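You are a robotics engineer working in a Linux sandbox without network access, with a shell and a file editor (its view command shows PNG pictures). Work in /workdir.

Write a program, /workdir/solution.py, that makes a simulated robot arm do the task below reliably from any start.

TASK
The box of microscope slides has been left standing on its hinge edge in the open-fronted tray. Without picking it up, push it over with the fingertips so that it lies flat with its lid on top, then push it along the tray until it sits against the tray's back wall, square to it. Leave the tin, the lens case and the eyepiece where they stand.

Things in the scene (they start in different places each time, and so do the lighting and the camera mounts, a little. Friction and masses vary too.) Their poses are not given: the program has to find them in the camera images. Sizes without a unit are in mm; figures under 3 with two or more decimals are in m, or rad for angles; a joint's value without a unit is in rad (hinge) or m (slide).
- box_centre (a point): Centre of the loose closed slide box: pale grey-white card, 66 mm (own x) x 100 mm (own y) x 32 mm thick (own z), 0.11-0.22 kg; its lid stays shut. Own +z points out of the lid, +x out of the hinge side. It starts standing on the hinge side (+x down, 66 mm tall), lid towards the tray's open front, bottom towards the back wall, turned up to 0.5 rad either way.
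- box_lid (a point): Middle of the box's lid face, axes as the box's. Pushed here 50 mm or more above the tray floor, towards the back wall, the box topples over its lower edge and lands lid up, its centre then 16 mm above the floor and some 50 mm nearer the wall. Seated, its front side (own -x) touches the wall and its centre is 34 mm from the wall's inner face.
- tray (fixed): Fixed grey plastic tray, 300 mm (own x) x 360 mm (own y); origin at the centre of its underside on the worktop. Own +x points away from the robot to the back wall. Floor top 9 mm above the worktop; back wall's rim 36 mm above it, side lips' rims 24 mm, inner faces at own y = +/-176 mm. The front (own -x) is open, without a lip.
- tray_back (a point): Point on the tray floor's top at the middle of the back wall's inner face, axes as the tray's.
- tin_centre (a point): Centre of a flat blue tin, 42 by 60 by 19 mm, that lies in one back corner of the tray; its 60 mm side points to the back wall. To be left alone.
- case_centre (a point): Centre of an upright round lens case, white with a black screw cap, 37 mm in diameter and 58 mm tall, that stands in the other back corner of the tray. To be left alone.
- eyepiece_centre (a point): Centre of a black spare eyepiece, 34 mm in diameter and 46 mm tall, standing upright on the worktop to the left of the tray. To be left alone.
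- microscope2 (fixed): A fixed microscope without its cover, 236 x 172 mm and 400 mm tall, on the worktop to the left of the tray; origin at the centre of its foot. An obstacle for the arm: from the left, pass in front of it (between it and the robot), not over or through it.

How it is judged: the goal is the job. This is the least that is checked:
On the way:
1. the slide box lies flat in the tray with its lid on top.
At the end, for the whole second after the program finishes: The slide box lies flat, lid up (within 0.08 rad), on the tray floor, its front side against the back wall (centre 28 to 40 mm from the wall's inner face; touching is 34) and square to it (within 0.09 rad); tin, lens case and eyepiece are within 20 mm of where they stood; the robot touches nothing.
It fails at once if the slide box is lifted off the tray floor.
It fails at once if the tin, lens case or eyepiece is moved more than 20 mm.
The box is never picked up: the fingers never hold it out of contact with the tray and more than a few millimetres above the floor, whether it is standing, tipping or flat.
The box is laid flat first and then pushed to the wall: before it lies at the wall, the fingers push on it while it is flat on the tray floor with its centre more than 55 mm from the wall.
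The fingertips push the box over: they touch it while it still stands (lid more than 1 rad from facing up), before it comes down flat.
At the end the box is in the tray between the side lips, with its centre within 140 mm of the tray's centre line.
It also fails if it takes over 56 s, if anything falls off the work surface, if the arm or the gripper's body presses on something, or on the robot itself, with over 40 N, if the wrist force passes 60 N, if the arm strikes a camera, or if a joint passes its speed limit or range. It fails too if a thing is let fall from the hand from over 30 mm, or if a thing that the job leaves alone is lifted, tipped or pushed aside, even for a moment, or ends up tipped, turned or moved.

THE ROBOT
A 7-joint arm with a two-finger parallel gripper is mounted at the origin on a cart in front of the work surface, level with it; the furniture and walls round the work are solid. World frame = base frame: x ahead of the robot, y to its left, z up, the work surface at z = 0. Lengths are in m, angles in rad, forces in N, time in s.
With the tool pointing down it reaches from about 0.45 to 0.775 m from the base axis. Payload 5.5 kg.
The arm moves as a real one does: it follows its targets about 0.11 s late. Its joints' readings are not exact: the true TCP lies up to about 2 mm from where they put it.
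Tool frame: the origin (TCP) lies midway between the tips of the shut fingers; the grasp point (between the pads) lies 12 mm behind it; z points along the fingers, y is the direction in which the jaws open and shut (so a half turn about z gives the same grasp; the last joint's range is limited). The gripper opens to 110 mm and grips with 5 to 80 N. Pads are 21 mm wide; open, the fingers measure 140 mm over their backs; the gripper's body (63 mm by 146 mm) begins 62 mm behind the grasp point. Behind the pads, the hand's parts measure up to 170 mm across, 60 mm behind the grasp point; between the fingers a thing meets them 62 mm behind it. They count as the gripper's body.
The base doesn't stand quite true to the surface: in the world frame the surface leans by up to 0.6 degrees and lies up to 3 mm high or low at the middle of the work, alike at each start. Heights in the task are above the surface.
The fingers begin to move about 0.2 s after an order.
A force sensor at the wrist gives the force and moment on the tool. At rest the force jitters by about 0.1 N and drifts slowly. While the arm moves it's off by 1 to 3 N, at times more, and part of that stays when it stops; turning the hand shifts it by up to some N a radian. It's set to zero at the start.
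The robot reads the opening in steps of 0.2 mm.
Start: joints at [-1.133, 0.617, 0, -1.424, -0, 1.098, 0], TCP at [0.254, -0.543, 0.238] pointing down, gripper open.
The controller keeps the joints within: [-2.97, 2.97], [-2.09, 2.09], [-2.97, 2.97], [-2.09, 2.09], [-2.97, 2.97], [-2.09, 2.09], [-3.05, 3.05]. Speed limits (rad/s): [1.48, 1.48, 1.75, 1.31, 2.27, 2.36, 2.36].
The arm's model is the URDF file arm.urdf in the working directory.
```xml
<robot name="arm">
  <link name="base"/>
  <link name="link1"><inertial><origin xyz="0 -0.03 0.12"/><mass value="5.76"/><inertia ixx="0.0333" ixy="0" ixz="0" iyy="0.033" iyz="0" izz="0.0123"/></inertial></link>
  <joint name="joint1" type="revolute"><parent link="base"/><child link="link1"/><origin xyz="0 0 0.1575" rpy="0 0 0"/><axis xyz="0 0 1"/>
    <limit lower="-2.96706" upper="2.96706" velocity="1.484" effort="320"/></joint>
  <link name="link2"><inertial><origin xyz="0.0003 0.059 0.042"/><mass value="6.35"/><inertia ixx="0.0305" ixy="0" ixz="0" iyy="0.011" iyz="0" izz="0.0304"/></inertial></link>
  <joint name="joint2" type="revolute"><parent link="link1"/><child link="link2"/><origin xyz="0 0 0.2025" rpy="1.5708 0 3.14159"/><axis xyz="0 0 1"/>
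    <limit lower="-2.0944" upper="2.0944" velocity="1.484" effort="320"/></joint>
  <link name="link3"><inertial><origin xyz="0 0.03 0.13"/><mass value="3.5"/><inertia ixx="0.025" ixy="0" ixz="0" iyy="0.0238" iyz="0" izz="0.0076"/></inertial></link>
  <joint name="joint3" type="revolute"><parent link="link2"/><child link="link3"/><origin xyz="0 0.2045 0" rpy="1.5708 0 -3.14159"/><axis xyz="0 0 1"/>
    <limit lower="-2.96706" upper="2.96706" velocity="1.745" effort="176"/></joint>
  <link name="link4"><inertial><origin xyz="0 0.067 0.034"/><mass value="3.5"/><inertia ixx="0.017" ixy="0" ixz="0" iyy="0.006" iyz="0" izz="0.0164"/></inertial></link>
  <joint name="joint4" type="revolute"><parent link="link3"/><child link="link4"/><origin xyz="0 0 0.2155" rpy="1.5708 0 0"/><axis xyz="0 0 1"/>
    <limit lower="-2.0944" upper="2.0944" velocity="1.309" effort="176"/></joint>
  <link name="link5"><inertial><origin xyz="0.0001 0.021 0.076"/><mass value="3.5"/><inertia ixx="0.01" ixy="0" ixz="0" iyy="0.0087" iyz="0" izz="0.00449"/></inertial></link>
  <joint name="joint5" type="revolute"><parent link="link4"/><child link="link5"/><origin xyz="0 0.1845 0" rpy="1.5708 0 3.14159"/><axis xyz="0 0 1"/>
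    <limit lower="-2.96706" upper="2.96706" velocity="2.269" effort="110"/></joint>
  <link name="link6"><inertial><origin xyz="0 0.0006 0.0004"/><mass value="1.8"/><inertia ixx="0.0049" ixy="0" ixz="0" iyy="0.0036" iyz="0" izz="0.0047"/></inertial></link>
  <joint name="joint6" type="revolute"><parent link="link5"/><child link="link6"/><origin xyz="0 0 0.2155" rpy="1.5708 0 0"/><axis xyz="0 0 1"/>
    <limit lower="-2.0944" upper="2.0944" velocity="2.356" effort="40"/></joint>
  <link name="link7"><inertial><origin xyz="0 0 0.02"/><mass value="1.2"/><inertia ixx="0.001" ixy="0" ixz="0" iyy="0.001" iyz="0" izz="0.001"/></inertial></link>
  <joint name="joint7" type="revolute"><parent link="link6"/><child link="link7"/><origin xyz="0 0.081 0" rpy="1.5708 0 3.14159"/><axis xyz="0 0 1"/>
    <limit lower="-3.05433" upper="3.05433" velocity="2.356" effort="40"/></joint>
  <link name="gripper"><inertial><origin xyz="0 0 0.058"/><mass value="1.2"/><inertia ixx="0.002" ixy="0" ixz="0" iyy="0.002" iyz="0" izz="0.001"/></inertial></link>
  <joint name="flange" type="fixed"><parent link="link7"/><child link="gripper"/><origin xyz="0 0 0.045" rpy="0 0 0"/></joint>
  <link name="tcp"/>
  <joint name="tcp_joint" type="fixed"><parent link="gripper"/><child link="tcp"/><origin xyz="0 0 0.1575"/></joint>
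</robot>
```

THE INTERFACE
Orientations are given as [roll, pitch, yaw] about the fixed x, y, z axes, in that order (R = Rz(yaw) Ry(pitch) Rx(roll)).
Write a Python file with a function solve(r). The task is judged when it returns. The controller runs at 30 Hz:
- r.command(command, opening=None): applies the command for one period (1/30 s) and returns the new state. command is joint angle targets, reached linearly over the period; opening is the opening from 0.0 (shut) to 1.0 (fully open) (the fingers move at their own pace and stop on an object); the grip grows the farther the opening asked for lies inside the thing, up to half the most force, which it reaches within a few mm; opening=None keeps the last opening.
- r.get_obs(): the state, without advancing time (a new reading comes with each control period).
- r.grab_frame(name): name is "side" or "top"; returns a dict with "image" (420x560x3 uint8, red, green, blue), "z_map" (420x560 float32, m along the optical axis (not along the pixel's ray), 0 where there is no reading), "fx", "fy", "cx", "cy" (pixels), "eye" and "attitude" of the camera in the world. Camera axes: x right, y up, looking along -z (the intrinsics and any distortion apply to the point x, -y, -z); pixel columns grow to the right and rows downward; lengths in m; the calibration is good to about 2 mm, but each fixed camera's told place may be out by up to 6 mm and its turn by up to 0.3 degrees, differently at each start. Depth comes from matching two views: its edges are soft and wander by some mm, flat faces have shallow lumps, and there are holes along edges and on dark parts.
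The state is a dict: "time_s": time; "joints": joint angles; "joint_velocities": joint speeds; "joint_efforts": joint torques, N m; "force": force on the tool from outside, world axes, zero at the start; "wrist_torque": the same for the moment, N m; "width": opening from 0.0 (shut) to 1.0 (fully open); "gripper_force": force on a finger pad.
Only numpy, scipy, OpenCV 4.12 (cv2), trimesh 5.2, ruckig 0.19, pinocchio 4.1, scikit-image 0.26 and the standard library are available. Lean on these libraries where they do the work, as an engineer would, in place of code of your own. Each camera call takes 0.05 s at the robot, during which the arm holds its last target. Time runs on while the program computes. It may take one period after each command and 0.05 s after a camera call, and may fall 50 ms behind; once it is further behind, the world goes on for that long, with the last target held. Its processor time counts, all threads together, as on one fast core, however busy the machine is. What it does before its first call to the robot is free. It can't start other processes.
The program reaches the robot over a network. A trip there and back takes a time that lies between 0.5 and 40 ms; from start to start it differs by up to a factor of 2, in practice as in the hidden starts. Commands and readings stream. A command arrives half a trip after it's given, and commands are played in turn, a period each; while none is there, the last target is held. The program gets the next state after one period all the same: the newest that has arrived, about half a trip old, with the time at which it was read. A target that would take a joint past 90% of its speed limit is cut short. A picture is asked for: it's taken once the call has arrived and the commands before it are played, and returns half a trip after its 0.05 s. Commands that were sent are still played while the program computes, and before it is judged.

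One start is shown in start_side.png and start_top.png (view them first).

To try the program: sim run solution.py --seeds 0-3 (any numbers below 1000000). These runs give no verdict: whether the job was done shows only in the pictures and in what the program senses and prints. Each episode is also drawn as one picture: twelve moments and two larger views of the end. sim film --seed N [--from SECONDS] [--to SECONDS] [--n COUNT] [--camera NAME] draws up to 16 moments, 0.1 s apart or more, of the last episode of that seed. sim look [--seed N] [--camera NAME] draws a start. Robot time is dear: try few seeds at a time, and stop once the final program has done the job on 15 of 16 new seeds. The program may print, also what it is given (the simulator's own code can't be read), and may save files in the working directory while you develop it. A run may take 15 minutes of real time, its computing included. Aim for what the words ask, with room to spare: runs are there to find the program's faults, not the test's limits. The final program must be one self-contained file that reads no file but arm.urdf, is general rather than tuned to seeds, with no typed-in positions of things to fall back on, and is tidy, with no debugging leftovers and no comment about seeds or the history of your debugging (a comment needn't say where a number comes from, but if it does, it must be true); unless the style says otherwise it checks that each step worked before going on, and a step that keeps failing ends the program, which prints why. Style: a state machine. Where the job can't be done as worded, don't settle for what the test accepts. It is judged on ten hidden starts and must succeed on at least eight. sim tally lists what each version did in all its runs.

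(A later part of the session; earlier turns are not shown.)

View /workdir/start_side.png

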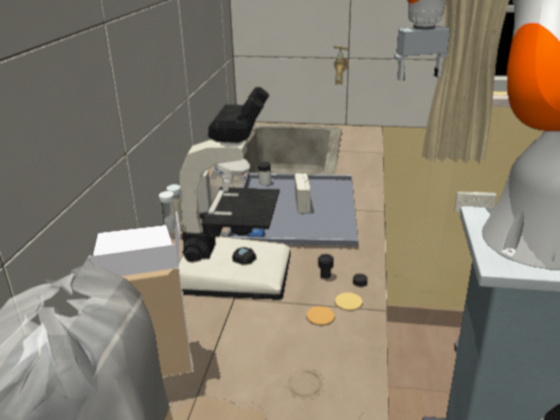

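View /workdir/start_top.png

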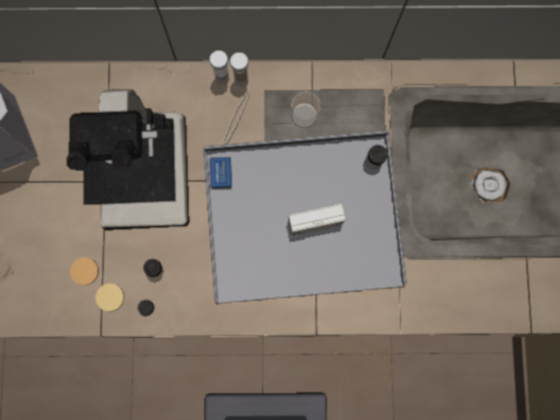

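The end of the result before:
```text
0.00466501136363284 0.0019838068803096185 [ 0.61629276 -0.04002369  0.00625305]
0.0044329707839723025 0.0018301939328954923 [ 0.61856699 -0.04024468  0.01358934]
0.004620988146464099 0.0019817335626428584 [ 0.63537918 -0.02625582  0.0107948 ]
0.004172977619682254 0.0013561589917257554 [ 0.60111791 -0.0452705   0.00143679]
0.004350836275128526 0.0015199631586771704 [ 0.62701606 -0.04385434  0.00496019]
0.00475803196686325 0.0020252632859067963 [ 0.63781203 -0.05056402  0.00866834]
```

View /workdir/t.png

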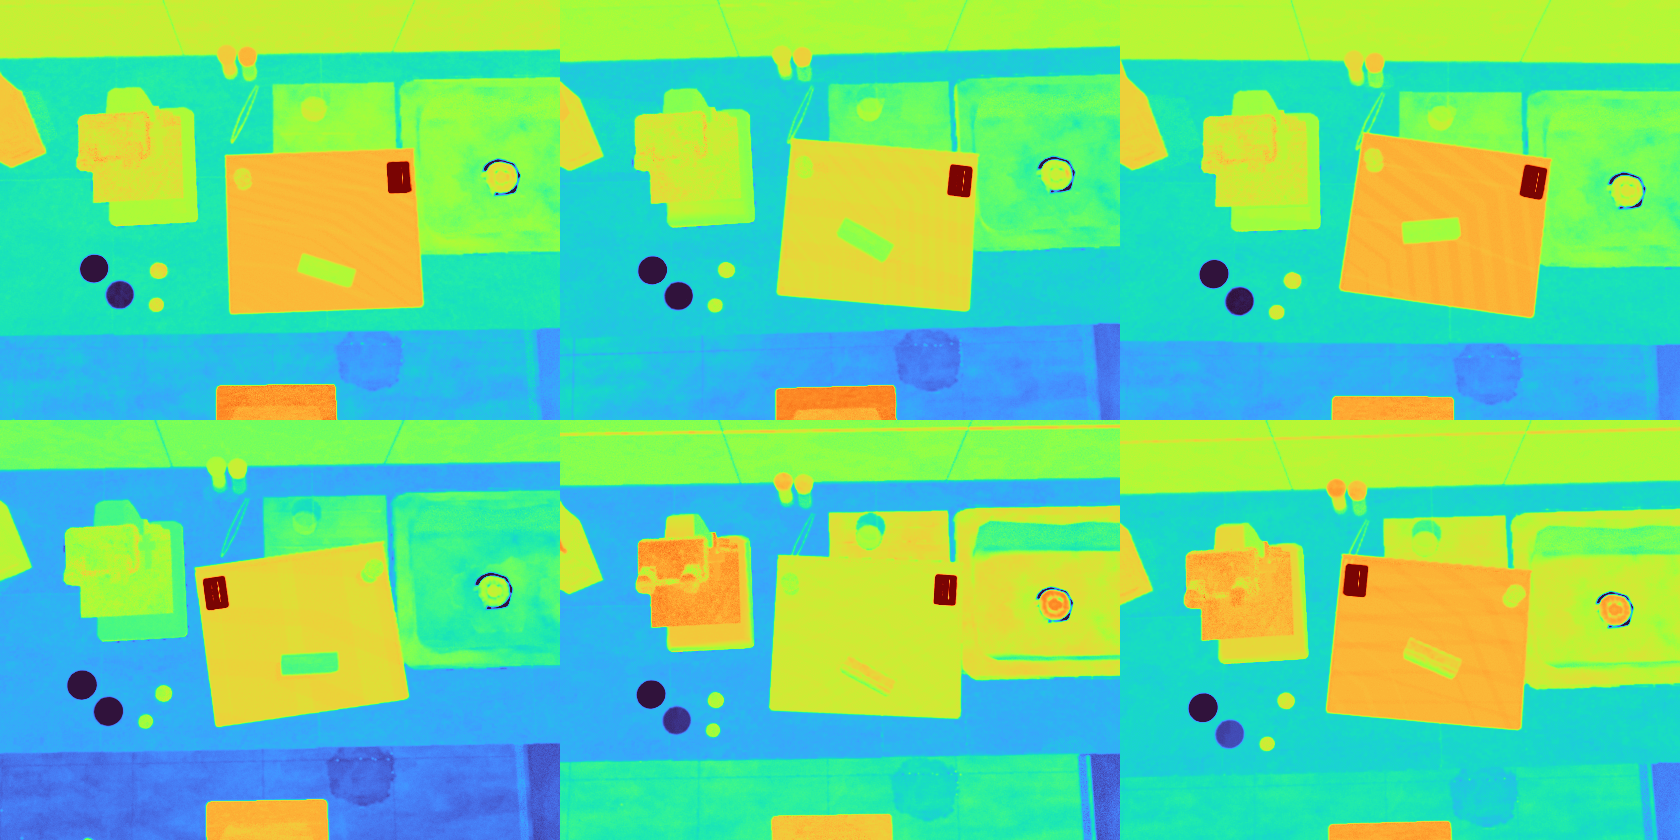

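```bash
cd /workdir; cat > solution.py <<'E'
"""Topple the slide box with the fingertips and push it square against the tray's back wall.

State machine:

    SURVEY -> INSPECT -> TOPPLE -> INSPECT -> PUSH -> SEAT -> INSPECT -> DONE

INSPECT looks at the box with the arm out of view and picks the step that is still needed,
so it is both the check on the last step and the way into a retry.
Planar poses are arrays (x, y, yaw); a box's yaw is the direction in which it is to be pushed.
"""
import os
from dataclasses import dataclass

import cv2
import numpy as np
import pinocchio as pin
from ruckig import InputParameter, Ruckig, Trajectory
from scipy import ndimage, optimize
from scipy.spatial.transform import Rotation

DT = 1 / 30
TIME_LIMIT = 56.0

# Scene dimensions; heights are above the worktop.
TRAY_HALF = (0.150, 0.180)
WALL_X = 0.146
FLOOR_Z, LIP_Z, WALL_Z = 0.009, 0.024, 0.036
BOX_DEPTH, BOX_WIDTH, BOX_THICKNESS = 0.066, 0.100, 0.032
SEATED_X = WALL_X - 0.034
FREE_LANE = 0.105           # half width of the strip that the tin and the lens case leave free

# How the fingers are used.
PAD_HALF_WIDTH = 0.0105
OPENING = 0.45              # both fingertips bear on the box, well apart
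HOVER_Z = 0.130
TOPPLE_Z = FLOOR_Z + 0.055
PUSH_Z = FLOOR_Z + 0.011
STANDOFF = 0.025            # gap to the box at which the fingers come down
TOPPLE_TRAVEL = 0.040       # the box passes its balance point after about 23 mm
CAMERA_SLACK = 0.016        # allowance for the camera's error in the robot's frame
MIN_REACH = 0.425           # nearer to the base than this the hand has to lean

BUMP_FORCE = 12.0
SEAT_FORCE = 6.0
MAX_TRIES = 3


class Abort(Exception):
    """The job cannot go on; the message says why."""


# ---------------------------------------------------------------- planar geometry

def heading(yaw):
    return np.array([np.cos(yaw), np.sin(yaw)])


def rot2(yaw):
    c, s = heading(yaw)
    return np.array([[c, -s], [s, c]])


def compose(frame, pose):
    """`pose`, given in `frame`, in the world."""
    return np.r_[frame[:2] + rot2(frame[2]) @ np.asarray(pose[:2]), frame[2] + pose[2]]


def relative(frame, pose):
    """The world pose `pose` in `frame`."""
    return np.r_[rot2(-frame[2]) @ (pose[:2] - frame[:2]), pose[2] - frame[2]]


def advance(pose, distance):
    return compose(pose, (distance, 0.0, 0.0))


def place(pose, local):
    """World points for points (..., 3) given in an upright frame at `pose`."""
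    xy = local[..., :2] @ rot2(pose[2]).T + pose[:2]
    return np.concatenate([xy, local[..., 2:]], axis=-1)


# ---------------------------------------------------------------- perception

class View:
    """A few frames of the top camera, averaged."""

    def __init__(self, r, count=3):
        frames = [r.grab_frame("top") for _ in range(count)]
        first = frames[0]
        self.eye = np.asarray(first["eye"])
        self.rotation = Rotation.from_euler("xyz", first["attitude"]).as_matrix()
        self.focal = np.array([first["fx"], -first["fy"]])
        self.centre = np.array([first["cx"], first["cy"]])

        colour = np.log(np.mean([f["image"] for f in frames], axis=0, dtype=np.float32) + 8)
        self.brightness = colour.mean(axis=2)
        self.chroma = colour - self.brightness[..., None]

        depths = np.array([f["z_map"] for f in frames])
        readings = (depths > 0).sum(axis=0)
        self.valid = readings > 0
        depth = depths.sum(axis=0) / np.maximum(readings, 1)
        rows, cols = np.indices(depth.shape)
        rays = np.dstack([(cols - self.centre[0]) / self.focal[0],
                          (rows - self.centre[1]) / self.focal[1], -np.ones(depth.shape)])
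        self.cloud = (rays * depth[..., None]) @ self.rotation.T + self.eye
        self.height = np.where(self.valid, self.cloud[..., 2], np.nan).astype(np.float32)

    def sample(self, image, points):
        """Values of `image` where the world points (rows, columns, 3) appear."""
        local = (points - self.eye) @ self.rotation
        pixels = (local[..., :2] / -local[..., 2:] * self.focal + self.centre).astype(np.float32)
        return cv2.remap(image, pixels, None, cv2.INTER_LINEAR, borderMode=cv2.BORDER_REPLICATE)

    def median_height(self, pose, xs, ys, z):
        """Measured height of a patch that is expected at height `z` in the frame `pose`."""
        values = self.sample(self.height, place(pose, grid(xs, ys, z)))
        values = values[np.isfinite(values)]
        return float(np.median(values)) if values.size else np.nan


def grid(xs, ys, z):
    x, y = np.meshgrid(xs, ys, indexing="ij")
    return np.dstack([x, y, np.full(x.shape, z)])


def outline(half, heights, count=40):
    """Points along a rectangle's front, back, right and left edges, and their outward normals."""
    t = np.linspace(-0.88, 0.88, count)
    one = np.ones(count)
    sides = [(-one, t), (one, t), (t, -one), (t, one)]
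    points = np.array([np.c_[x * half[0], y * half[1], z * one]
                       for (x, y), z in zip(sides, heights)])
    normals = np.array([[[-1, 0, 0]], [[1, 0, 0]], [[0, -1, 0]], [[0, 1, 0]]], float)
    return points, normals


def edge_step(view, image, pose, edges, reach):
    """Inside minus outside value of `image` across each point of an outline."""
    points, normals = edges
    return (view.sample(image, place(pose, points - reach * normals))
            - view.sample(image, place(pose, points + reach * normals)))


def refine(score, pose, step):
    """The pose near `pose` at which `score` peaks."""
    simplex = np.vstack([np.zeros(3), np.eye(3)])
    best = optimize.minimize(lambda d: -score(pose + d * step), np.zeros(3), method="Nelder-Mead",
                             options=dict(initial_simplex=simplex, xatol=0.02, fatol=1e-3))
    return pose + best.x * step


def find_tray(view):
    """Pose of the tray, from its outline in shadow-free colour; None if it is not seen."""
    cell, cap = 0.004, 0.08
    on_worktop = np.abs(view.height - FLOOR_Z) < 0.04
    middle = np.median(view.cloud[on_worktop][:, :2], axis=0)
    near_worktop = cv2.dilate(on_worktop.astype(np.float32), np.ones((5, 5)))
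    chroma = cv2.GaussianBlur(view.chroma, (0, 0), 1.2)
    xs, ys = np.arange(-0.4, 0.4, cell), np.arange(-0.5, 0.5, cell)
    plane = grid(xs, ys, LIP_Z)
    nx, ny = (round(h / cell) for h in TRAY_HALF)

    candidates = []
    for yaw in np.arange(-0.45, 0.46, 0.03):
        frame = np.r_[middle, yaw]
        points = place(frame, plane)
        image, mask = view.sample(chroma, points), view.sample(near_worktop, points)
        across_x, across_y = (
            mask * np.minimum(np.linalg.norm(np.roll(image, 1, a) - np.roll(image, -1, a), axis=2), cap)
            for a in (0, 1))
        ends, sides = cv2.blur(across_x, (2 * ny, 1)), cv2.blur(across_y, (1, 2 * nx))
        score = (ends[:-2 * nx, ny:-ny] + ends[2 * nx:, ny:-ny]
                 + sides[nx:-nx, :-2 * ny] + sides[nx:-nx, 2 * ny:])
        i, j = np.unravel_index(score.argmax(), score.shape)
        candidates.append((score[i, j], compose(frame, (xs[i + nx], ys[j + ny], 0.0))))
    candidates.sort(key=lambda c: -c[0])

    edges = outline(TRAY_HALF, (FLOOR_Z / 2, WALL_Z, LIP_Z, LIP_Z))

    def contrast(pose):
        return np.sqrt(np.linalg.norm(edge_step(view, chroma, pose, edges, 0.002), axis=2)).mean()

    across = np.linspace(-0.1, 0.1, 40)
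    for _, pose in candidates[:4]:
        pose = refine(contrast, pose, np.array([0.003, 0.003, 0.015]))
        rim = view.median_height(pose, [WALL_X, TRAY_HALF[0]], across, WALL_Z)
        if rim - floor_height(view, pose) > 0.003:
            return pose
    return None


def floor_height(view, tray):
    """Height of the tray's floor as the camera measures it."""
    span = np.linspace(-0.12, 0.12, 40)
    return view.median_height(tray, span, span, FLOOR_Z)


@dataclass
class Box:
    pose: np.ndarray
    standing: bool


def find_box(view, tray):
    """The box standing on a long edge or lying flat in the tray; None if it is not seen so."""
    floor = floor_height(view, tray)
    local = (view.cloud[..., :2] - tray[:2]) @ rot2(tray[2])
    inside = view.valid & np.all(np.abs(local) < (WALL_X, TRAY_HALF[1] - 0.015), axis=2)
    floor_brightness = np.median(view.brightness[inside])
    raised = inside & (view.height > floor + 0.018) & (view.brightness > floor_brightness)
    labels, count = ndimage.label(ndimage.binary_opening(raised, iterations=2))
    if count == 0:
        return None
    blob = labels == 1 + np.bincount(labels.ravel())[1:].argmax()
    if blob.sum() < 300:
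        return None

    standing = np.median(view.height[blob]) - floor > (BOX_DEPTH + BOX_THICKNESS) / 2
    depth, tall = (BOX_THICKNESS, BOX_DEPTH) if standing else (BOX_DEPTH, BOX_THICKNESS)
    top = FLOOR_Z + tall
    rays = view.cloud[blob] - view.eye
    xy = view.eye[:2] + rays[:, :2] * (top - view.eye[2]) / rays[:, 2:]
    short_axis = np.linalg.eigh(np.cov(xy.T))[1][:, 0]
    along_tray = rot2(-tray[2]) @ short_axis
    along_tray *= np.copysign(1, along_tray[0])
    guess = np.r_[xy.mean(axis=0), tray[2] + np.arctan2(along_tray[1], along_tray[0])]

    edges = outline((depth / 2, BOX_WIDTH / 2), [top] * 4)
    pose = guess
    for blur in (2.5, 0.7):
        image = cv2.GaussianBlur(view.brightness, (0, 0), blur)
        pose = refine(lambda p: np.tanh(edge_step(view, image, p, edges, 0.002) / 0.3).mean(),
                      pose, np.array([0.003, 0.003, 0.05]))

    span = np.linspace(-0.3, 0.3, 12)
    measured = view.median_height(pose, span * depth, span * BOX_WIDTH, top) - floor
    sharp_edges = np.median(edge_step(view, view.brightness, pose, edges, 0.003), axis=1) > 0.04
    if not abs(measured - tall) < 0.013 or sharp_edges.sum() < 3:
        return None
    return Box(pose, bool(standing))


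# ---------------------------------------------------------------- planning

def plan_push(start, goal_x):
    """Poses of the flat box, in the tray's frame, that take it from `start` to `goal_x`, square.

    The box always moves the way it faces, which two fingertips can enforce. Of such curves
    the gentlest is taken that stays out of the back corners.
    """
    run = goal_x - start[0]
    t = np.linspace(0, 1, 60)
    corners = np.array([(sx * BOX_DEPTH / 2, sy * BOX_WIDTH / 2) for sx in (-1, 1) for sy in (-1, 1)])
    x = start[0] + run * t
    best_cost, best = np.inf, None
    for swerve in np.linspace(-0.6, 0.6, 49):
        yaw = start[2] * (1 - t) + swerve * 4 * t * (1 - t)
        slope = np.tan(yaw)
        y = start[1] + np.r_[0, np.cumsum((slope[1:] + slope[:-1]) / 2 * np.diff(x))]
        path = np.c_[x, y, yaw]
        curvature = np.abs(np.gradient(yaw, x)).max()
        cos, sin = np.cos(yaw)[:, None], np.sin(yaw)[:, None]
        corner_x = x[:, None] + cos * corners[:, 0] - sin * corners[:, 1]
        corner_y = y[:, None] + sin * corners[:, 0] + cos * corners[:, 1]
        intrusion = np.abs(corner_y[corner_x > WALL_X - 0.085]).max(initial=0) - FREE_LANE
        cost = curvature + 1000 * max(intrusion, 0) + 20 * abs(y[-1])
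        if cost < best_cost:
            best_cost, best = cost, path
    return best


def profile(start, goal, speed, acceleration):
    """Jerk-limited rest-to-rest positions, one per control period."""
    n = len(start)
    request, trajectory = InputParameter(n), Trajectory(n)
    request.current_position, request.target_position = list(start), list(goal)
    request.max_velocity = [speed] * n
    request.max_acceleration = [acceleration] * n
    request.max_jerk = [8 * acceleration] * n
    Ruckig(n).calculate(request, trajectory)
    steps = max(int(np.ceil(trajectory.duration / DT)), 1)
    return [np.array(trajectory.at_time(trajectory.duration * (k + 1) / steps)[0])
            for k in range(steps)]


# ---------------------------------------------------------------- motion

class Arm:
    """Moves the downward-pointing hand. A hand pose is (x, y, yaw, z); the jaws lie across yaw."""

    def __init__(self, r):
        urdf = os.path.join(os.path.dirname(os.path.abspath(__file__)), "arm.urdf")
        self.model = pin.buildModelFromUrdf(urdf if os.path.exists(urdf) else "arm.urdf")
        self.data = self.model.createData()
        self.tcp = self.model.getFrameId("tcp")
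        self.r = r
        self.obs = r.get_obs()
        self.home = np.array(self.obs["joints"])
        self.q = self.home.copy()
        self.pose = None

    def tip(self):
        """Measured position of the TCP."""
        pin.framesForwardKinematics(self.model, self.data, np.asarray(self.obs["joints"]))
        return self.data.oMf[self.tcp].translation.copy()

    def solve_ik(self, pose, q):
        x, y, yaw, z = pose
        lean = max(MIN_REACH - np.hypot(x, y), 0) / 0.28
        bearing = np.arctan2(y, x)
        attitude = (pin.exp3(lean * np.array([-np.sin(bearing), np.cos(bearing), 0]))
                    @ pin.rpy.rpyToMatrix(0, np.pi, yaw))
        goal = pin.SE3(attitude, np.array([x, y, z]))
        moving = [0, 1, 3, 4, 5, 6]     # joint 3 stays put, which keeps the elbow up
        q = q.copy()
        for _ in range(60):
            jacobian = pin.computeFrameJacobian(self.model, self.data, q, self.tcp)[:, moving]
            error = pin.log6(pin.updateFramePlacement(self.model, self.data, self.tcp).actInv(goal)).vector
            if np.linalg.norm(error) < 1e-6:
                if np.all(np.abs(q) < self.model.upperPositionLimit - 0.02):
                    return q
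                break
            step = np.linalg.lstsq(jacobian, error, rcond=None)[0]
            q[moving] += step * min(1, 0.3 / np.abs(step).max())
        raise Abort(f"the hand cannot reach {np.round(pose, 3)}")

    def send(self, q):
        self.q = q
        self.obs = self.r.command(q, opening=OPENING)

    def hold(self, seconds):
        """Stays put and returns the wrist force at the end of the wait."""
        forces = []
        for _ in range(round(seconds / DT)):
            self.send(self.q)
            forces.append(self.obs["force"])
        return np.mean(forces[-3:], axis=0)

    def swing(self, goal):
        for q in profile(self.q, goal, 1.0, 2.2):
            self.send(q)

    def hover(self, pose):
        """Brings the hand above a planar pose, clear of everything in the tray."""
        self.pose = np.r_[pose, HOVER_Z]
        self.swing(self.solve_ik(self.pose, self.q))

    def follow(self, waypoints, speed, stop=None):
        """Moves through hand poses. Returns False if `stop(force)` cut the move short."""
        path = np.vstack([self.pose, *waypoints])
        lengths = np.linalg.norm(np.diff(path, axis=0) * (1, 1, 0.05, 1), axis=1)
        arc = np.r_[0, np.cumsum(lengths)]
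        for (s,) in profile([0.0], [arc[-1]], speed, 0.5):
            self.pose = np.array([np.interp(s, arc, column) for column in path.T])
            self.send(self.solve_ik(self.pose, self.q))
            if stop is not None and stop(np.asarray(self.obs["force"])):
                return False
        return True

    def guarded(self, waypoints, speed, limit=BUMP_FORCE):
        """Like follow, but stops when the wrist force changes by more than `limit`."""
        rest = self.hold(0.2)
        return self.follow(waypoints, speed, lambda force: np.linalg.norm(force - rest) > limit)

    def withdraw(self):
        """Backs off the box, rises and leaves the camera's view."""
        back = advance(self.pose[:3], -0.012)
        self.follow([np.r_[back, self.pose[3]]], 0.08)
        self.follow([np.r_[back, HOVER_Z]], 0.2)
        self.swing(self.home)
        self.hold(0.1)


# ---------------------------------------------------------------- the job

class Job:
    """Each state is a method that returns the next state, or None when the job is done."""

    def __init__(self, r):
        self.r = r
        self.arm = Arm(r)
        self.tray = None
        self.box = None
        self.felt_wall = False
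        self.tries = {}

    def run(self):
        state = self.survey
        while state is not None:
            state = state()

    def log(self, text):
        print(f"[{self.r.get_obs()['time_s']:5.1f} s] {text}")

    def attempt(self, step, seconds):
        """Counts a try at a step that takes about `seconds`."""
        self.tries[step] = self.tries.get(step, 0) + 1
        if self.tries[step] > MAX_TRIES:
            raise Abort(f"{step} failed {MAX_TRIES} times")
        if self.r.get_obs()["time_s"] + seconds > TIME_LIMIT:
            raise Abort(f"no time is left for {step}")

    def come_down_behind(self, depth, z):
        """Lowers the fingers behind the box, which is `depth` long. False if they hit something."""
        spot = advance(self.box.pose, -(depth / 2 + PAD_HALF_WIDTH + STANDOFF))
        self.arm.hover(spot)
        if self.arm.guarded([np.r_[spot, z]], 0.07):
            return True
        self.log("the fingers met something on the way down")
        self.arm.follow([np.r_[spot, HOVER_Z]], 0.1)
        return False

    def flat_push_pose(self, box_in_tray):
        """Hand pose at which the fingertips touch a flat box that lies at `box_in_tray`."""
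        return np.r_[advance(compose(self.tray, box_in_tray), -(BOX_DEPTH / 2 + PAD_HALF_WIDTH)), PUSH_Z]

    def survey(self):
        self.attempt("finding the tray", 1)
        self.tray = find_tray(View(self.r))
        if self.tray is None:
            return self.survey
        self.log(f"tray at {np.round(self.tray, 3)}")
        return self.inspect

    def inspect(self):
        self.attempt("finding the box", 0.5)
        self.box = find_box(View(self.r), self.tray)
        if self.box is None:
            return self.inspect
        self.tries["finding the box"] = 0
        x, y, yaw = relative(self.tray, self.box.pose)
        self.log(f"box {'standing' if self.box.standing else 'flat'}, {1000 * (WALL_X - x):.1f} mm "
                 f"from the wall, {1000 * y:.0f} mm off centre, turned {yaw:.3f} rad")
        if self.box.standing:
            return self.topple
        if self.felt_wall and abs(x - SEATED_X) < 0.004 and abs(yaw) < 0.05:
            return None
        return self.push

    def topple(self):
        self.attempt("toppling the box", 10)
        if self.come_down_behind(BOX_THICKNESS, TOPPLE_Z):
            # The lid rises as the box tips, so the fingertips rise a little with it.
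            touch = advance(self.arm.pose[:3], STANDOFF)
            stroke = [np.r_[touch, TOPPLE_Z], np.r_[advance(touch, TOPPLE_TRAVEL), TOPPLE_Z + 0.006]]
            if not self.arm.guarded(stroke, 0.03):
                self.log("the box resisted being pushed over")
            self.arm.hold(0.3)
        return self.withdraw

    def push(self):
        self.attempt("pushing the box to the wall", 15)
        self.felt_wall = False
        start = relative(self.tray, self.box.pose)
        if not self.come_down_behind(BOX_DEPTH, PUSH_Z):
            return self.withdraw
        goal_x = SEATED_X - CAMERA_SLACK
        if goal_x - start[0] > 0.01:
            path = plan_push(start, goal_x)
        else:
            path = [(min(start[0], SEATED_X) - CAMERA_SLACK, start[1], 0.0)]
        if not self.arm.guarded([self.flat_push_pose(p) for p in path], 0.035):
            self.log("the box was blocked on its way to the wall")
            return self.withdraw
        return self.seat

    def seat(self):
        """Creeps on until the wall pushes back."""
        hand = self.arm.pose[:3]
        left = SEATED_X - BOX_DEPTH / 2 - PAD_HALF_WIDTH - relative(self.tray, hand)[0]
        rest = self.arm.hold(0.3)
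        forward = heading(self.tray[2])
        self.felt_wall = not self.arm.follow(
            [np.r_[advance(hand, left + CAMERA_SLACK), PUSH_Z]], 0.006,
            lambda force: (rest - force)[:2] @ forward > SEAT_FORCE)
        self.log("felt the wall" if self.felt_wall else "did not feel the wall")
        return self.withdraw

    def withdraw(self):
        self.arm.withdraw()
        return self.inspect


def solve(r):
    job = Job(r)
    try:
        job.run()
        job.log("done: the box lies flat and square against the back wall")
    except Abort as reason:
        job.log(f"stopped: {reason}")
E
cat > off.py <<'E'
import pickle,glob,time,sys,numpy as np,cv2
from solution import *
class R:
    def __init__(s,f): s.f=f;s.i=0
    def grab_frame(s,n): s.i+=1; return s.f[(s.i-1)%len(s.f)]
def draw(v,im,tray,b):
    S=3;im=cv2.resize(im[...,::-1],None,fx=S,fy=S,interpolation=cv2.INTER_CUBIC)
    def pts(P,c):
        l=(P.reshape(-1,3)-v.eye)@v.rotation;px=l[:,:2]/-l[:,2:]*v.focal+v.centre
        for p in px: cv2.circle(im,tuple(int(round(a)) for a in (p+.5)*S-.5),1,c,-1)
    pts(place(tray,outline(TRAY_HALF,(FLOOR_Z/2,WALL_Z,LIP_Z,LIP_Z),20)[0]),(0,0,255))
    if b:
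        d,t=(.032,.066) if b.standing else (.066,.032)
        pts(place(b.pose,outline((d/2,.05),[t+.009]*4,8)[0]),(255,0,0))
    return im[120*S:330*S,180*S:450*S]
if __name__=='__main__':
  ims=[]
  for p in sorted(glob.glob('data/cap*')):
    d=pickle.load(open(p,'rb'));t=time.time();v=View(R(d['top']));t1=time.time();tray=find_tray(v);t2=time.time();b=find_box(v,tray)
    print(np.round([t1-t,t2-t1,time.time()-t2],2),tray.round(3),b and (b.pose.round(3),relative(tray,b.pose).round(3),b.standing),floor_height(v,tray),v.median_height(tray,[WALL_X,.15],np.linspace(-.1,.1,40),WALL_Z)-floor_height(v,tray))
    ims.append(draw(v,d['top'][0]['image'],tray,b))
  cv2.imwrite('t.png',np.vstack([np.hstack(ims[i:i+3]) for i in(0,3)]))
E
python3 off.py; python3 -c "
import pinocchio as pin,numpy as np
m=pin.buildModelFromUrdf('arm.urdf');d=m.createData();pin.framesForwardKinematics(m,d,np.array([0, 0.617, 0, -1.424, -0, 1.098, 0]));print(d.oMf[m.getFrameId('tcp')])"
```

View /workdir/t.png

```text
[0.02 0.19 0.02] [ 0.535 -0.101  0.025] (array([ 0.458, -0.103, -0.316]), array([-0.077,  0.   , -0.341]), True) 0.007684368174523115 0.004823526833206415
[0.02 0.18 0.02] [ 0.549 -0.093 -0.113] (array([ 0.516, -0.063, -0.56 ]), array([-0.036,  0.026, -0.446]), True) 0.013538875617086887 0.009783758781850338
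[0.01 0.19 0.02] [ 0.568 -0.095 -0.136] (array([ 0.552, -0.063,  0.08 ]), array([-0.02 ,  0.029,  0.216]), True) 0.009424883872270584 0.010203331708908081
[0.01 0.17 0.02] [ 0.553 -0.064  0.125] (array([ 0.494, -0.076,  0.046]), array([-0.061, -0.005, -0.079]), True) 0.004343074280768633 0.010062073823064566
[0.01 0.18 0.02] [ 0.573 -0.077 -0.061] (array([ 0.493, -0.073, -0.507]), array([-0.08 , -0.001, -0.446]), True) 0.00562521256506443 0.00804649293422699
[0.02 0.17 0.02] [ 0.575 -0.085 -0.122] (array([ 0.539, -0.085, -0.454]), array([-0.036, -0.004, -0.332]), True) 0.010277648456394672 0.005488590337336063
  R =
  -0.999997 3.64555e-07     0.00259
3.69666e-07           1 1.97296e-06
   -0.00259 1.97391e-06   -0.999997
  p =     0.600332 -5.71442e-07     0.237832
```

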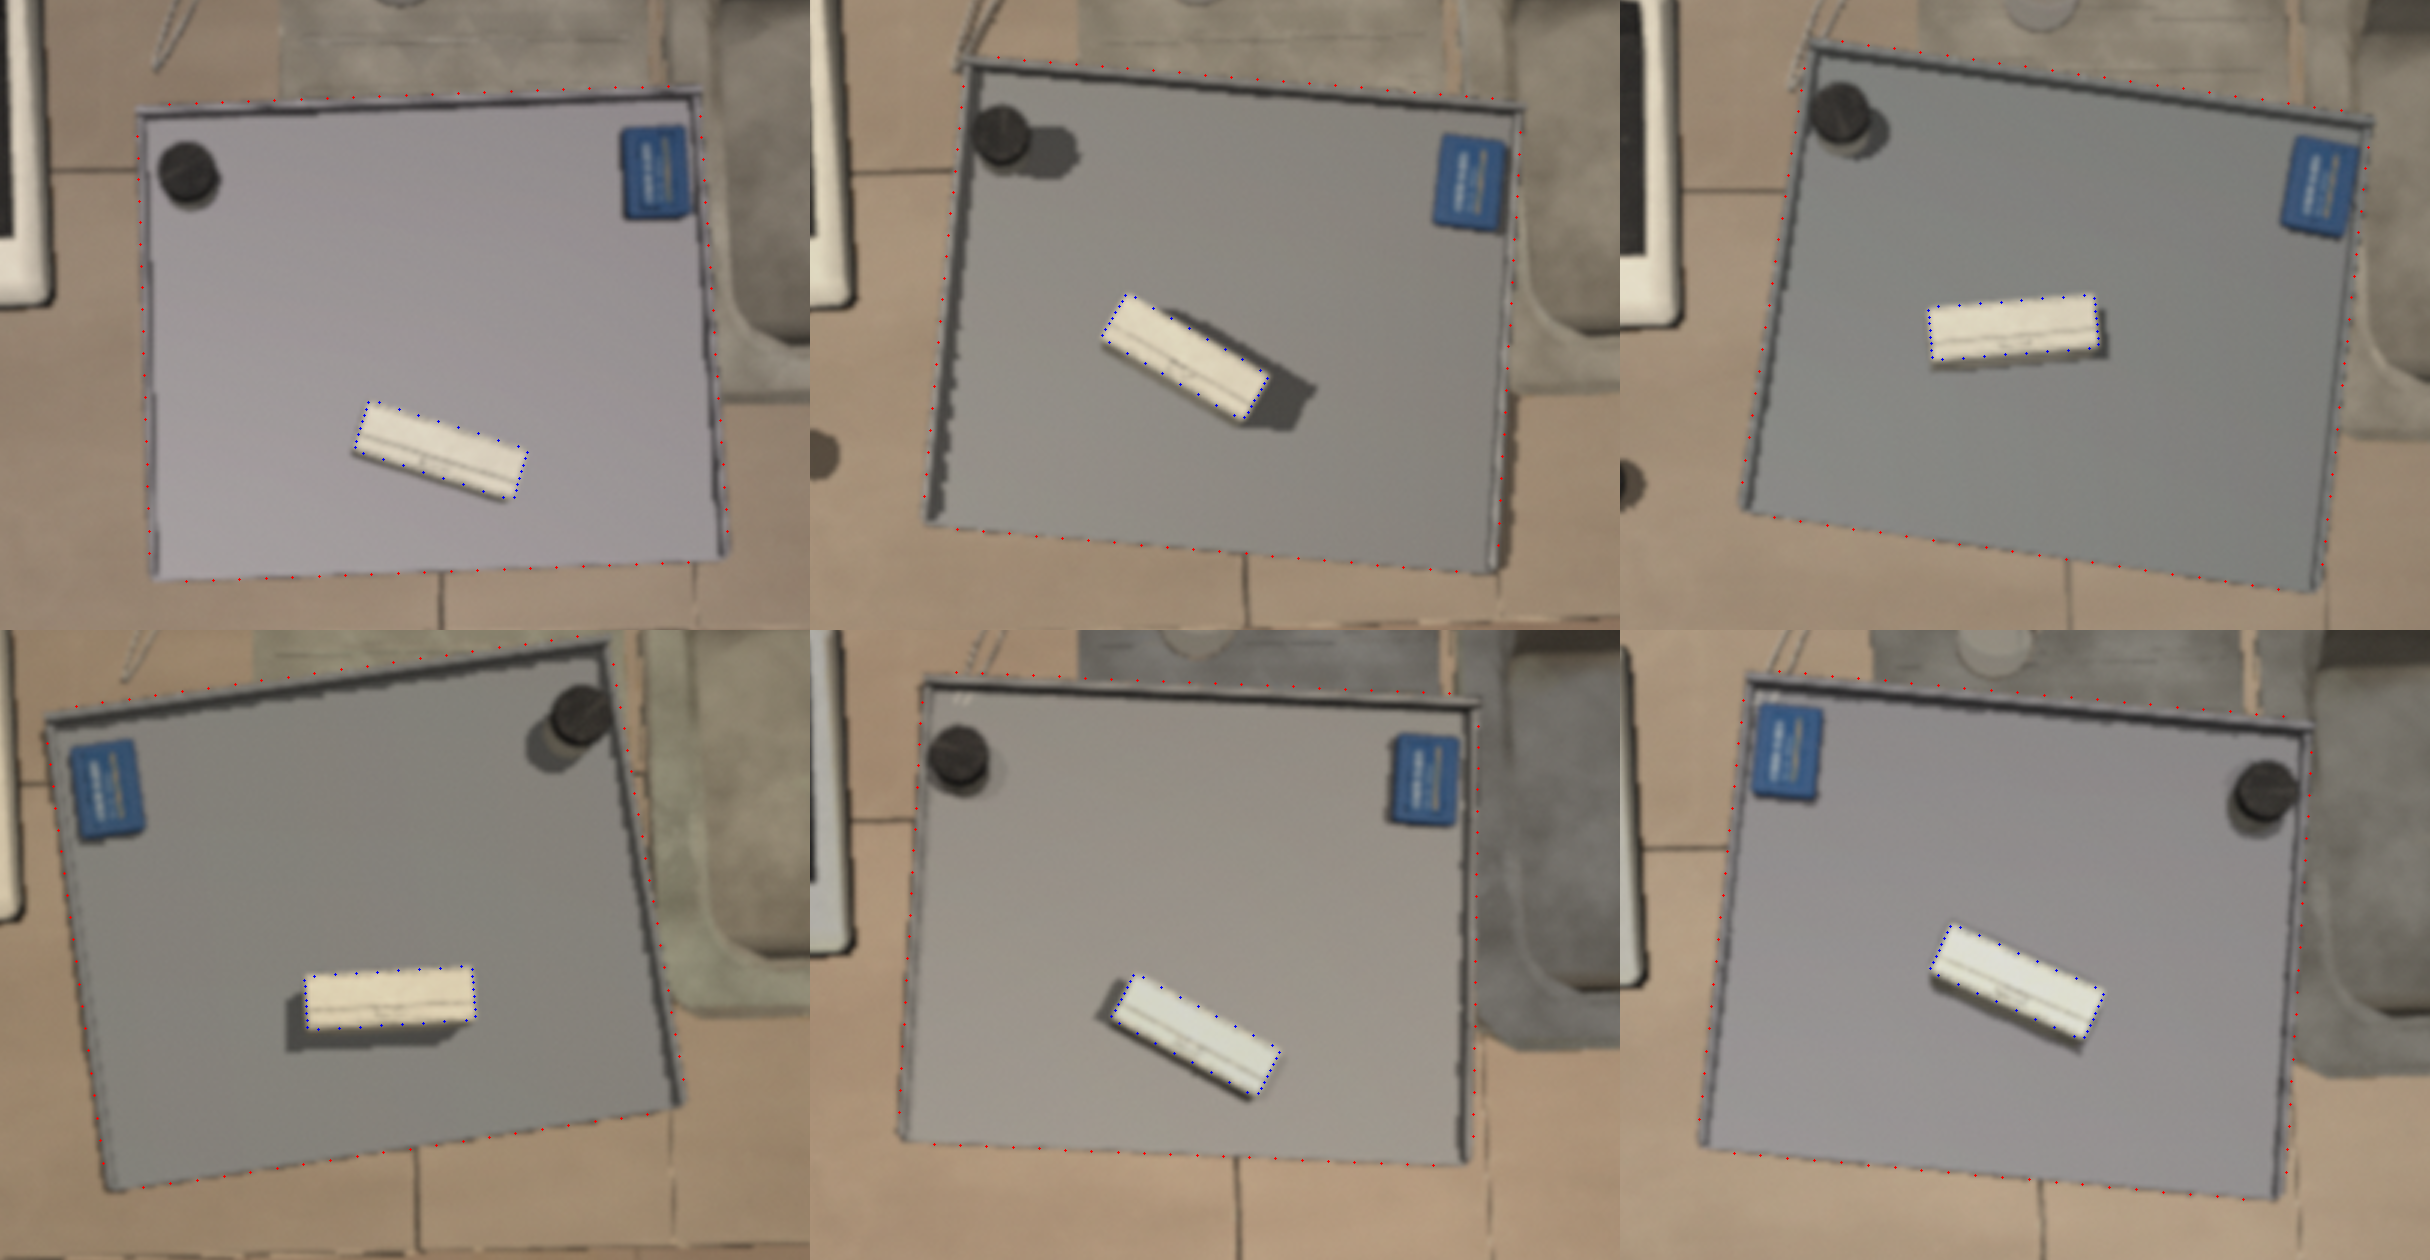

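```bash
cd /workdir; python3 - <<'E'
s=open('solution.py').read()
s=s.replace('''    across = np.linspace(-0.1, 0.1, 40)
    for _, pose in candidates[:4]:
        pose = refine(contrast, pose, np.array([0.003, 0.003, 0.015]))
        rim = view.median_height(pose, [WALL_X, TRAY_HALF[0]], across, WALL_Z)
        if rim - floor_height(view, pose) > 0.003:
            return pose
    return None
''','''    for _, pose in candidates[:4]:
        pose = refine(contrast, pose, np.array([0.003, 0.003, 0.015]))
        if wall_relief(view, pose) > 0.003:
            return pose
    return None


def wall_relief(view, tray):
    """How far the back wall, which the depth image blurs, stands out from its surroundings."""
    across = np.linspace(-FREE_LANE, FREE_LANE, 60)
    rim = np.fmax.reduce([view.median_height(tray, [WALL_X + d], across, WALL_Z)
                          for d in np.linspace(-0.008, 0.008, 5)])
    return rim - view.median_height(tray, [WALL_X - 0.03, WALL_X + 0.03], across, FLOOR_Z)
''')
open('solution.py','w').write(s)
s=open('off.py').read()
s=s.replace("v.median_height(tray,[WALL_X,.15],np.linspace(-.1,.1,40),WALL_Z)-floor_height(v,tray)","wall_relief(v,tray)")
open('off.py','w').write(s)
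E
python3 off.py
cat > tail.txt <<'E'

_solve=solve
class _Rec:
    def __init__(s,r): s.r=r;s.log=[];s.fr=[]
    def get_obs(s): return s.r.get_obs()
    def command(s,q,opening=None):
        o=s.r.command(q,opening=opening);s.log.append((np.array(q),o));return o
    def grab_frame(s,n):
        f=s.r.grab_frame(n);s.fr.append(f);return f
def solve(r):
    import pickle
    R=_Rec(r)
    try: _solve(R)
    finally:
        n='data/run_%.5f.pkl'%R.fr[0]['eye'][0]; print(n)
        pickle.dump((R.log,R.fr),open(n,'wb'))
E
cat solution.py tail.txt > dev.py; sim run dev.py --seeds 0-1
```

```text
[0.02 0.21 0.02] [ 0.535 -0.101  0.025] (array([ 0.458, -0.103, -0.316]), array([-0.077,  0.   , -0.341]), True) 0.007684368174523115 0.01403617113828659
[0.02 0.19 0.02] [ 0.549 -0.093 -0.113] (array([ 0.516, -0.063, -0.56 ]), array([-0.036,  0.026, -0.446]), True) 0.013538875617086887 0.013187658973038197
[0.02 0.2  0.02] [ 0.568 -0.095 -0.136] (array([ 0.552, -0.063,  0.08 ]), array([-0.02 ,  0.029,  0.216]), True) 0.009424883872270584 0.013858000747859478
[0.01 0.19 0.02] [ 0.553 -0.064  0.125] (array([ 0.494, -0.076,  0.046]), array([-0.061, -0.005, -0.079]), True) 0.004343074280768633 0.015032862836960703
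[0.01 0.2  0.02] [ 0.573 -0.077 -0.061] (array([ 0.493, -0.073, -0.507]), array([-0.08 , -0.001, -0.446]), True) 0.00562521256506443 0.014281587675213814
[0.02 0.21 0.02] [ 0.575 -0.085 -0.122] (array([ 0.539, -0.085, -0.454]), array([-0.036, -0.004, -0.332]), True) 0.010277648456394672 0.013553624972701073
seed 0: ran (1.82 s, 0.19 s of it while the program computed)
  peaks (forces smoothed over 0.04 s; joint_speed as a share of its limit): {'wrist_N': 0.02, 'joint_speed': 0.0}
  printed:
    [  0.4 s] tray at [ 0.568 -0.095 -0.136]
    [  0.5 s] box standing, 166.4 mm from the wall, 29 mm off centre, turned 0.218 rad
    [  0.5 s] stopped: the hand cannot reach [ 0.501 -0.067  0.082  0.13 ]
    data/run_0.38685.pkl
seed 1: ran (1.82 s, 0.18 s of it while the program computed)
  peaks (forces smoothed over 0.04 s; joint_speed as a share of its limit): {'wrist_N': 0.02, 'joint_speed': 0.0}
  printed:
    [  0.3 s] tray at [ 0.553 -0.064  0.125]
    [  0.5 s] box standing, 206.7 mm from the wall, -5 mm off centre, turned -0.080 rad
    [  0.5 s] stopped: the hand cannot reach [ 0.442 -0.078  0.045  0.13 ]
    data/run_0.38662.pkl
2 run
```

```bash
cd /workdir; python3 - <<'E'
s=open('solution.py').read()
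s=s.replace('''    def tip(self):
        """Measured position of the TCP."""
        pin.framesForwardKinematics(self.model, self.data, np.asarray(self.obs["joints"]))
        return self.data.oMf[self.tcp].translation.copy()

''','')
s=s.replace('''            jacobian = pin.computeFrameJacobian(self.model, self.data, q, self.tcp)[:, moving]
            error = pin.log6(pin.updateFramePlacement(self.model, self.data, self.tcp).actInv(goal)).vector
''','''            pin.framesForwardKinematics(self.model, self.data, q)
            error = pin.log6(self.data.oMf[self.tcp].actInv(goal)).vector
''')
s=s.replace('''            step = np.linalg.lstsq(''','''            jacobian = pin.computeFrameJacobian(self.model, self.data, q, self.tcp)[:, moving]
            step = np.linalg.lstsq(''')
open('solution.py','w').write(s)
E
cat > ikt.py <<'E'
from solution import *
class R:
    def get_obs(s): return dict(joints=np.array([-1.133, 0.617, 0, -1.424, -0, 1.098, 0]))
a=Arm(R())
for x in(.36,.39,.42,.5,.7):
  for y in(-.15,0):
    for yaw in(-.7,.7):
      for z in(.02,.13):
        try:
            q=a.solve_ik(np.array([x,y,yaw,z]),a.home)
            if z==.13 and yaw>0: print(x,y,q.round(2))
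        except Abort as e: print(e)
for st in[(.05,.05,.5),(.05,-.05,.5),(-.04,.05,.5),(0,0,0),(.03,.07,.5)]:
    p=plan_push(np.array(st),.096);print(st,p[[15,30,45,-1]].round(3).tolist(),np.abs(np.gradient(p[:,2],p[:,0])).max())
E
python3 ikt.py && cat solution.py tail.txt > dev.py
```

```text
0.36 -0.15 [-0.39  0.47  0.   -2.04 -0.    0.75 -1.09]
0.36 0 [-0.    0.48  0.   -2.05 -0.    0.85 -0.7 ]
0.39 -0.15 [-0.37  0.46  0.   -2.04 -0.    0.66 -1.07]
0.39 0 [-0.    0.47  0.   -2.04 -0.    0.75 -0.7 ]
0.42 -0.15 [-0.34  0.5   0.   -1.98 -0.    0.66 -1.04]
0.42 0 [-0.    0.46  0.   -2.04 -0.    0.65 -0.7 ]
0.5 -0.15 [-0.29  0.62  0.   -1.75 -0.    0.77 -0.99]
0.5 0 [ 0.    0.58  0.   -1.82 -0.    0.73 -0.7 ]
0.7 -0.15 [-0.21  1.01  0.   -1.01  0.    1.13 -0.91]
0.7 0 [ 0.    0.97  0.   -1.09 -0.    1.09 -0.7 ]
(0.05, 0.05, 0.5) [[0.062, 0.055, 0.373], [0.073, 0.059, 0.246], [0.085, 0.061, 0.119], [0.096, 0.062, 0.0]] 10.869565217391369
(0.05, -0.05, 0.5) [[0.062, -0.045, 0.373], [0.073, -0.041, 0.246], [0.085, -0.039, 0.119], [0.096, -0.038, 0.0]] 10.869565217391369
(-0.04, 0.05, 0.5) [[-0.005, 0.06, 0.088], [0.029, 0.059, -0.129], [0.064, 0.053, -0.153], [0.096, 0.05, 0.0]] 14.518943170488502
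(0, 0, 0) [[0.024, 0.0, 0.0], [0.049, 0.0, 0.0], [0.073, 0.0, 0.0], [0.096, 0.0, 0.0]] 0.0
(0.03, 0.07, 0.5) [[0.047, 0.078, 0.373], [0.064, 0.083, 0.246], [0.08, 0.086, 0.119], [0.096, 0.087, 0.0]] 7.575757575757628
```

```bash
cd /workdir; sim run dev.py --seeds 1-2; ls pics
```

```text
seed 1: ran (25.53 s, 0.18 s of it while the program computed)
  peaks (forces smoothed over 0.04 s; joint_speed as a share of its limit): {'wrist_N': 16.27, 'joint_speed': 0.67}
  printed:
    [  0.3 s] tray at [ 0.553 -0.064  0.125]
    [  0.5 s] box standing, 206.7 mm from the wall, -5 mm off centre, turned -0.080 rad
    [  9.5 s] box flat, 158.1 mm from the wall, -9 mm off centre, turned -0.086 rad
    [ 20.8 s] felt the wall
    [ 24.2 s] box flat, 37.1 mm from the wall, -13 mm off centre, turned 0.002 rad
    [ 24.2 s] done: the box lies flat and square against the back wall
    data/run_0.38662.pkl
seed 2: ran (23.94 s, 0.17 s of it while the program computed)
  peaks (forces smoothed over 0.04 s; joint_speed as a share of its limit): {'wrist_N': 17.6, 'joint_speed': 0.67}
  printed:
    [  0.3 s] tray at [ 0.549 -0.093 -0.113]
    [  0.5 s] box standing, 182.1 mm from the wall, 26 mm off centre, turned -0.446 rad
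    [  9.6 s] box flat, 138.6 mm from the wall, 5 mm off centre, turned -0.449 rad
    [ 19.3 s] felt the wall
    [ 22.6 s] box flat, 36.5 mm from the wall, -17 mm off centre, turned -0.002 rad
    [ 22.6 s] done: the box lies flat and square against the back wall
    data/run_0.37291.pkl
seed 1 drawn, picture: /workdir/pics/film_10_1.png
seed 2 drawn, picture: /workdir/pics/film_10_2.png
2 run
film_10_1.png
film_10_2.png
```

View /workdir/pics/film_10_2.png

```bash
cd /workdir; cat > an.py <<'E'
import sys,pickle,numpy as np,cv2
from off import *
import matplotlib; matplotlib.use('Agg'); import matplotlib.pyplot as plt
m=pin.buildModelFromUrdf('arm.urdf');dd=m.createData()
def fk(q):
    pin.framesForwardKinematics(m,dd,np.array(q));return dd.oMf[m.getFrameId('tcp')].translation.copy()
fig,ax=plt.subplots(len(sys.argv)-1,2,figsize=(18,4*(len(sys.argv)-1)),squeeze=False);ims=[]
for a,p in zip(ax,sys.argv[1:]):
    log,fr=pickle.load(open(p,'rb'));t=np.array([o['time_s'] for q,o in log]);F=np.array([o['force'] for q,o in log]);P=np.array([fk(o['joints']) for q,o in log]);C=np.array([fk(q) for q,o in log])
    a[0].plot(t,F);a[0].grid();a[1].plot(t,P);a[1].plot(t,C,':');a[1].grid()
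    tray=find_tray(View(R(fr[:3])));row=[]
    for k in(6,len(fr)-3):
        v=View(R(fr[k:k+3]));row.append(draw(v,fr[k]['image'],tray,find_box(v,tray)))
    ims.append(np.hstack(row))
plt.tight_layout();plt.savefig('s.png',dpi=80);cv2.imwrite('t.png',np.vstack(ims))
E
python3 an.py data/run_0.38662.pkl data/run_0.37291.pkl
```

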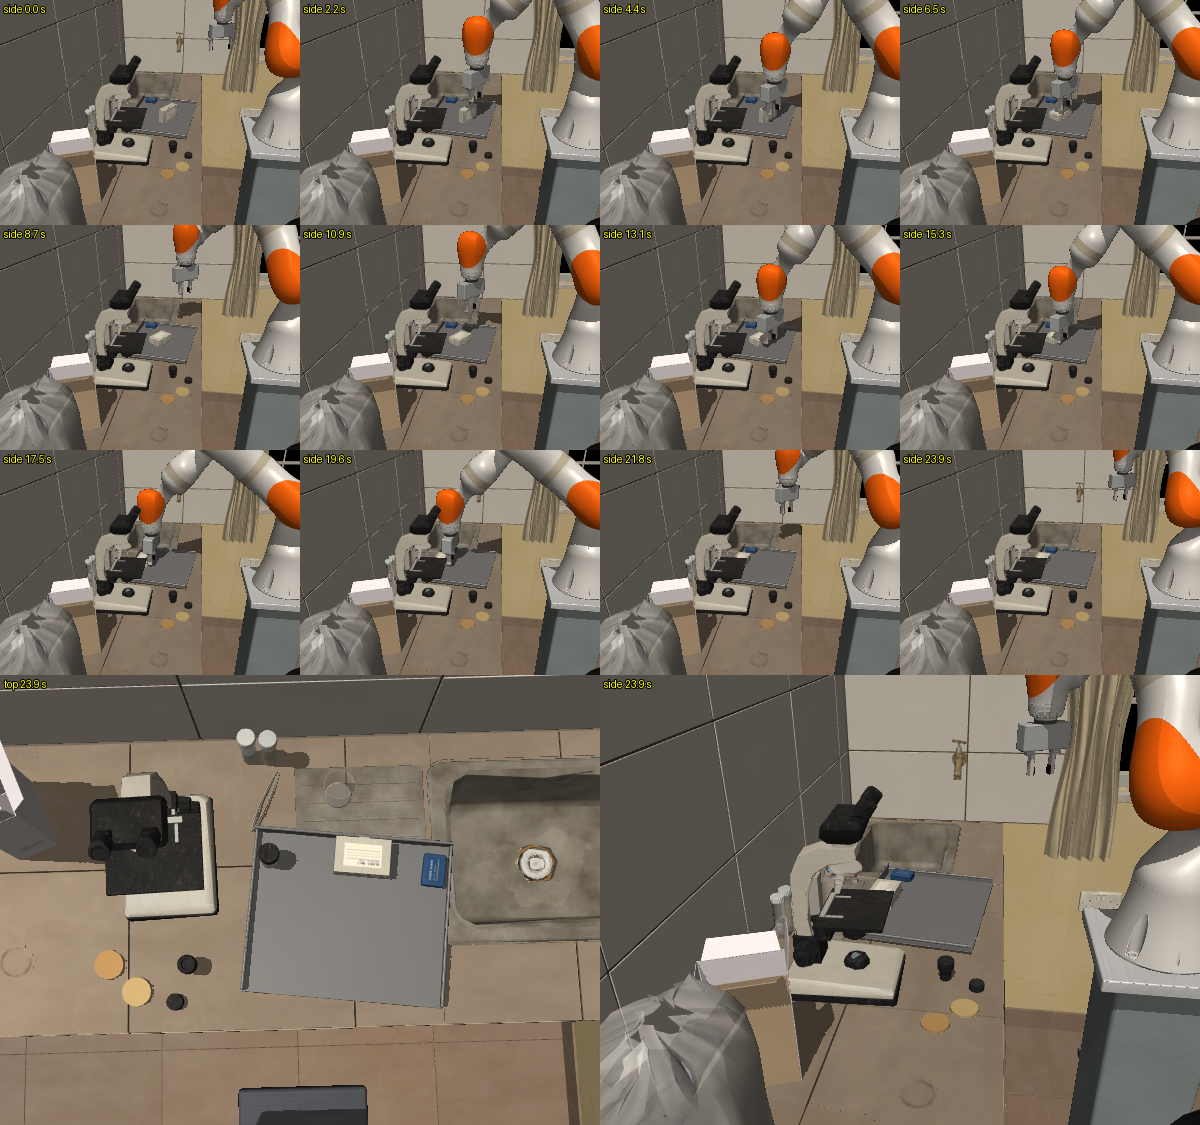

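```text
Traceback (most recent call last):
  File "/workdir/an.py", line 3, in <module>
    import matplotlib; matplotlib.use('Agg'); import matplotlib.pyplot as plt
    ^^^^^^^^^^^^^^^^^
ModuleNotFoundError: No module named 'matplotlib'
```

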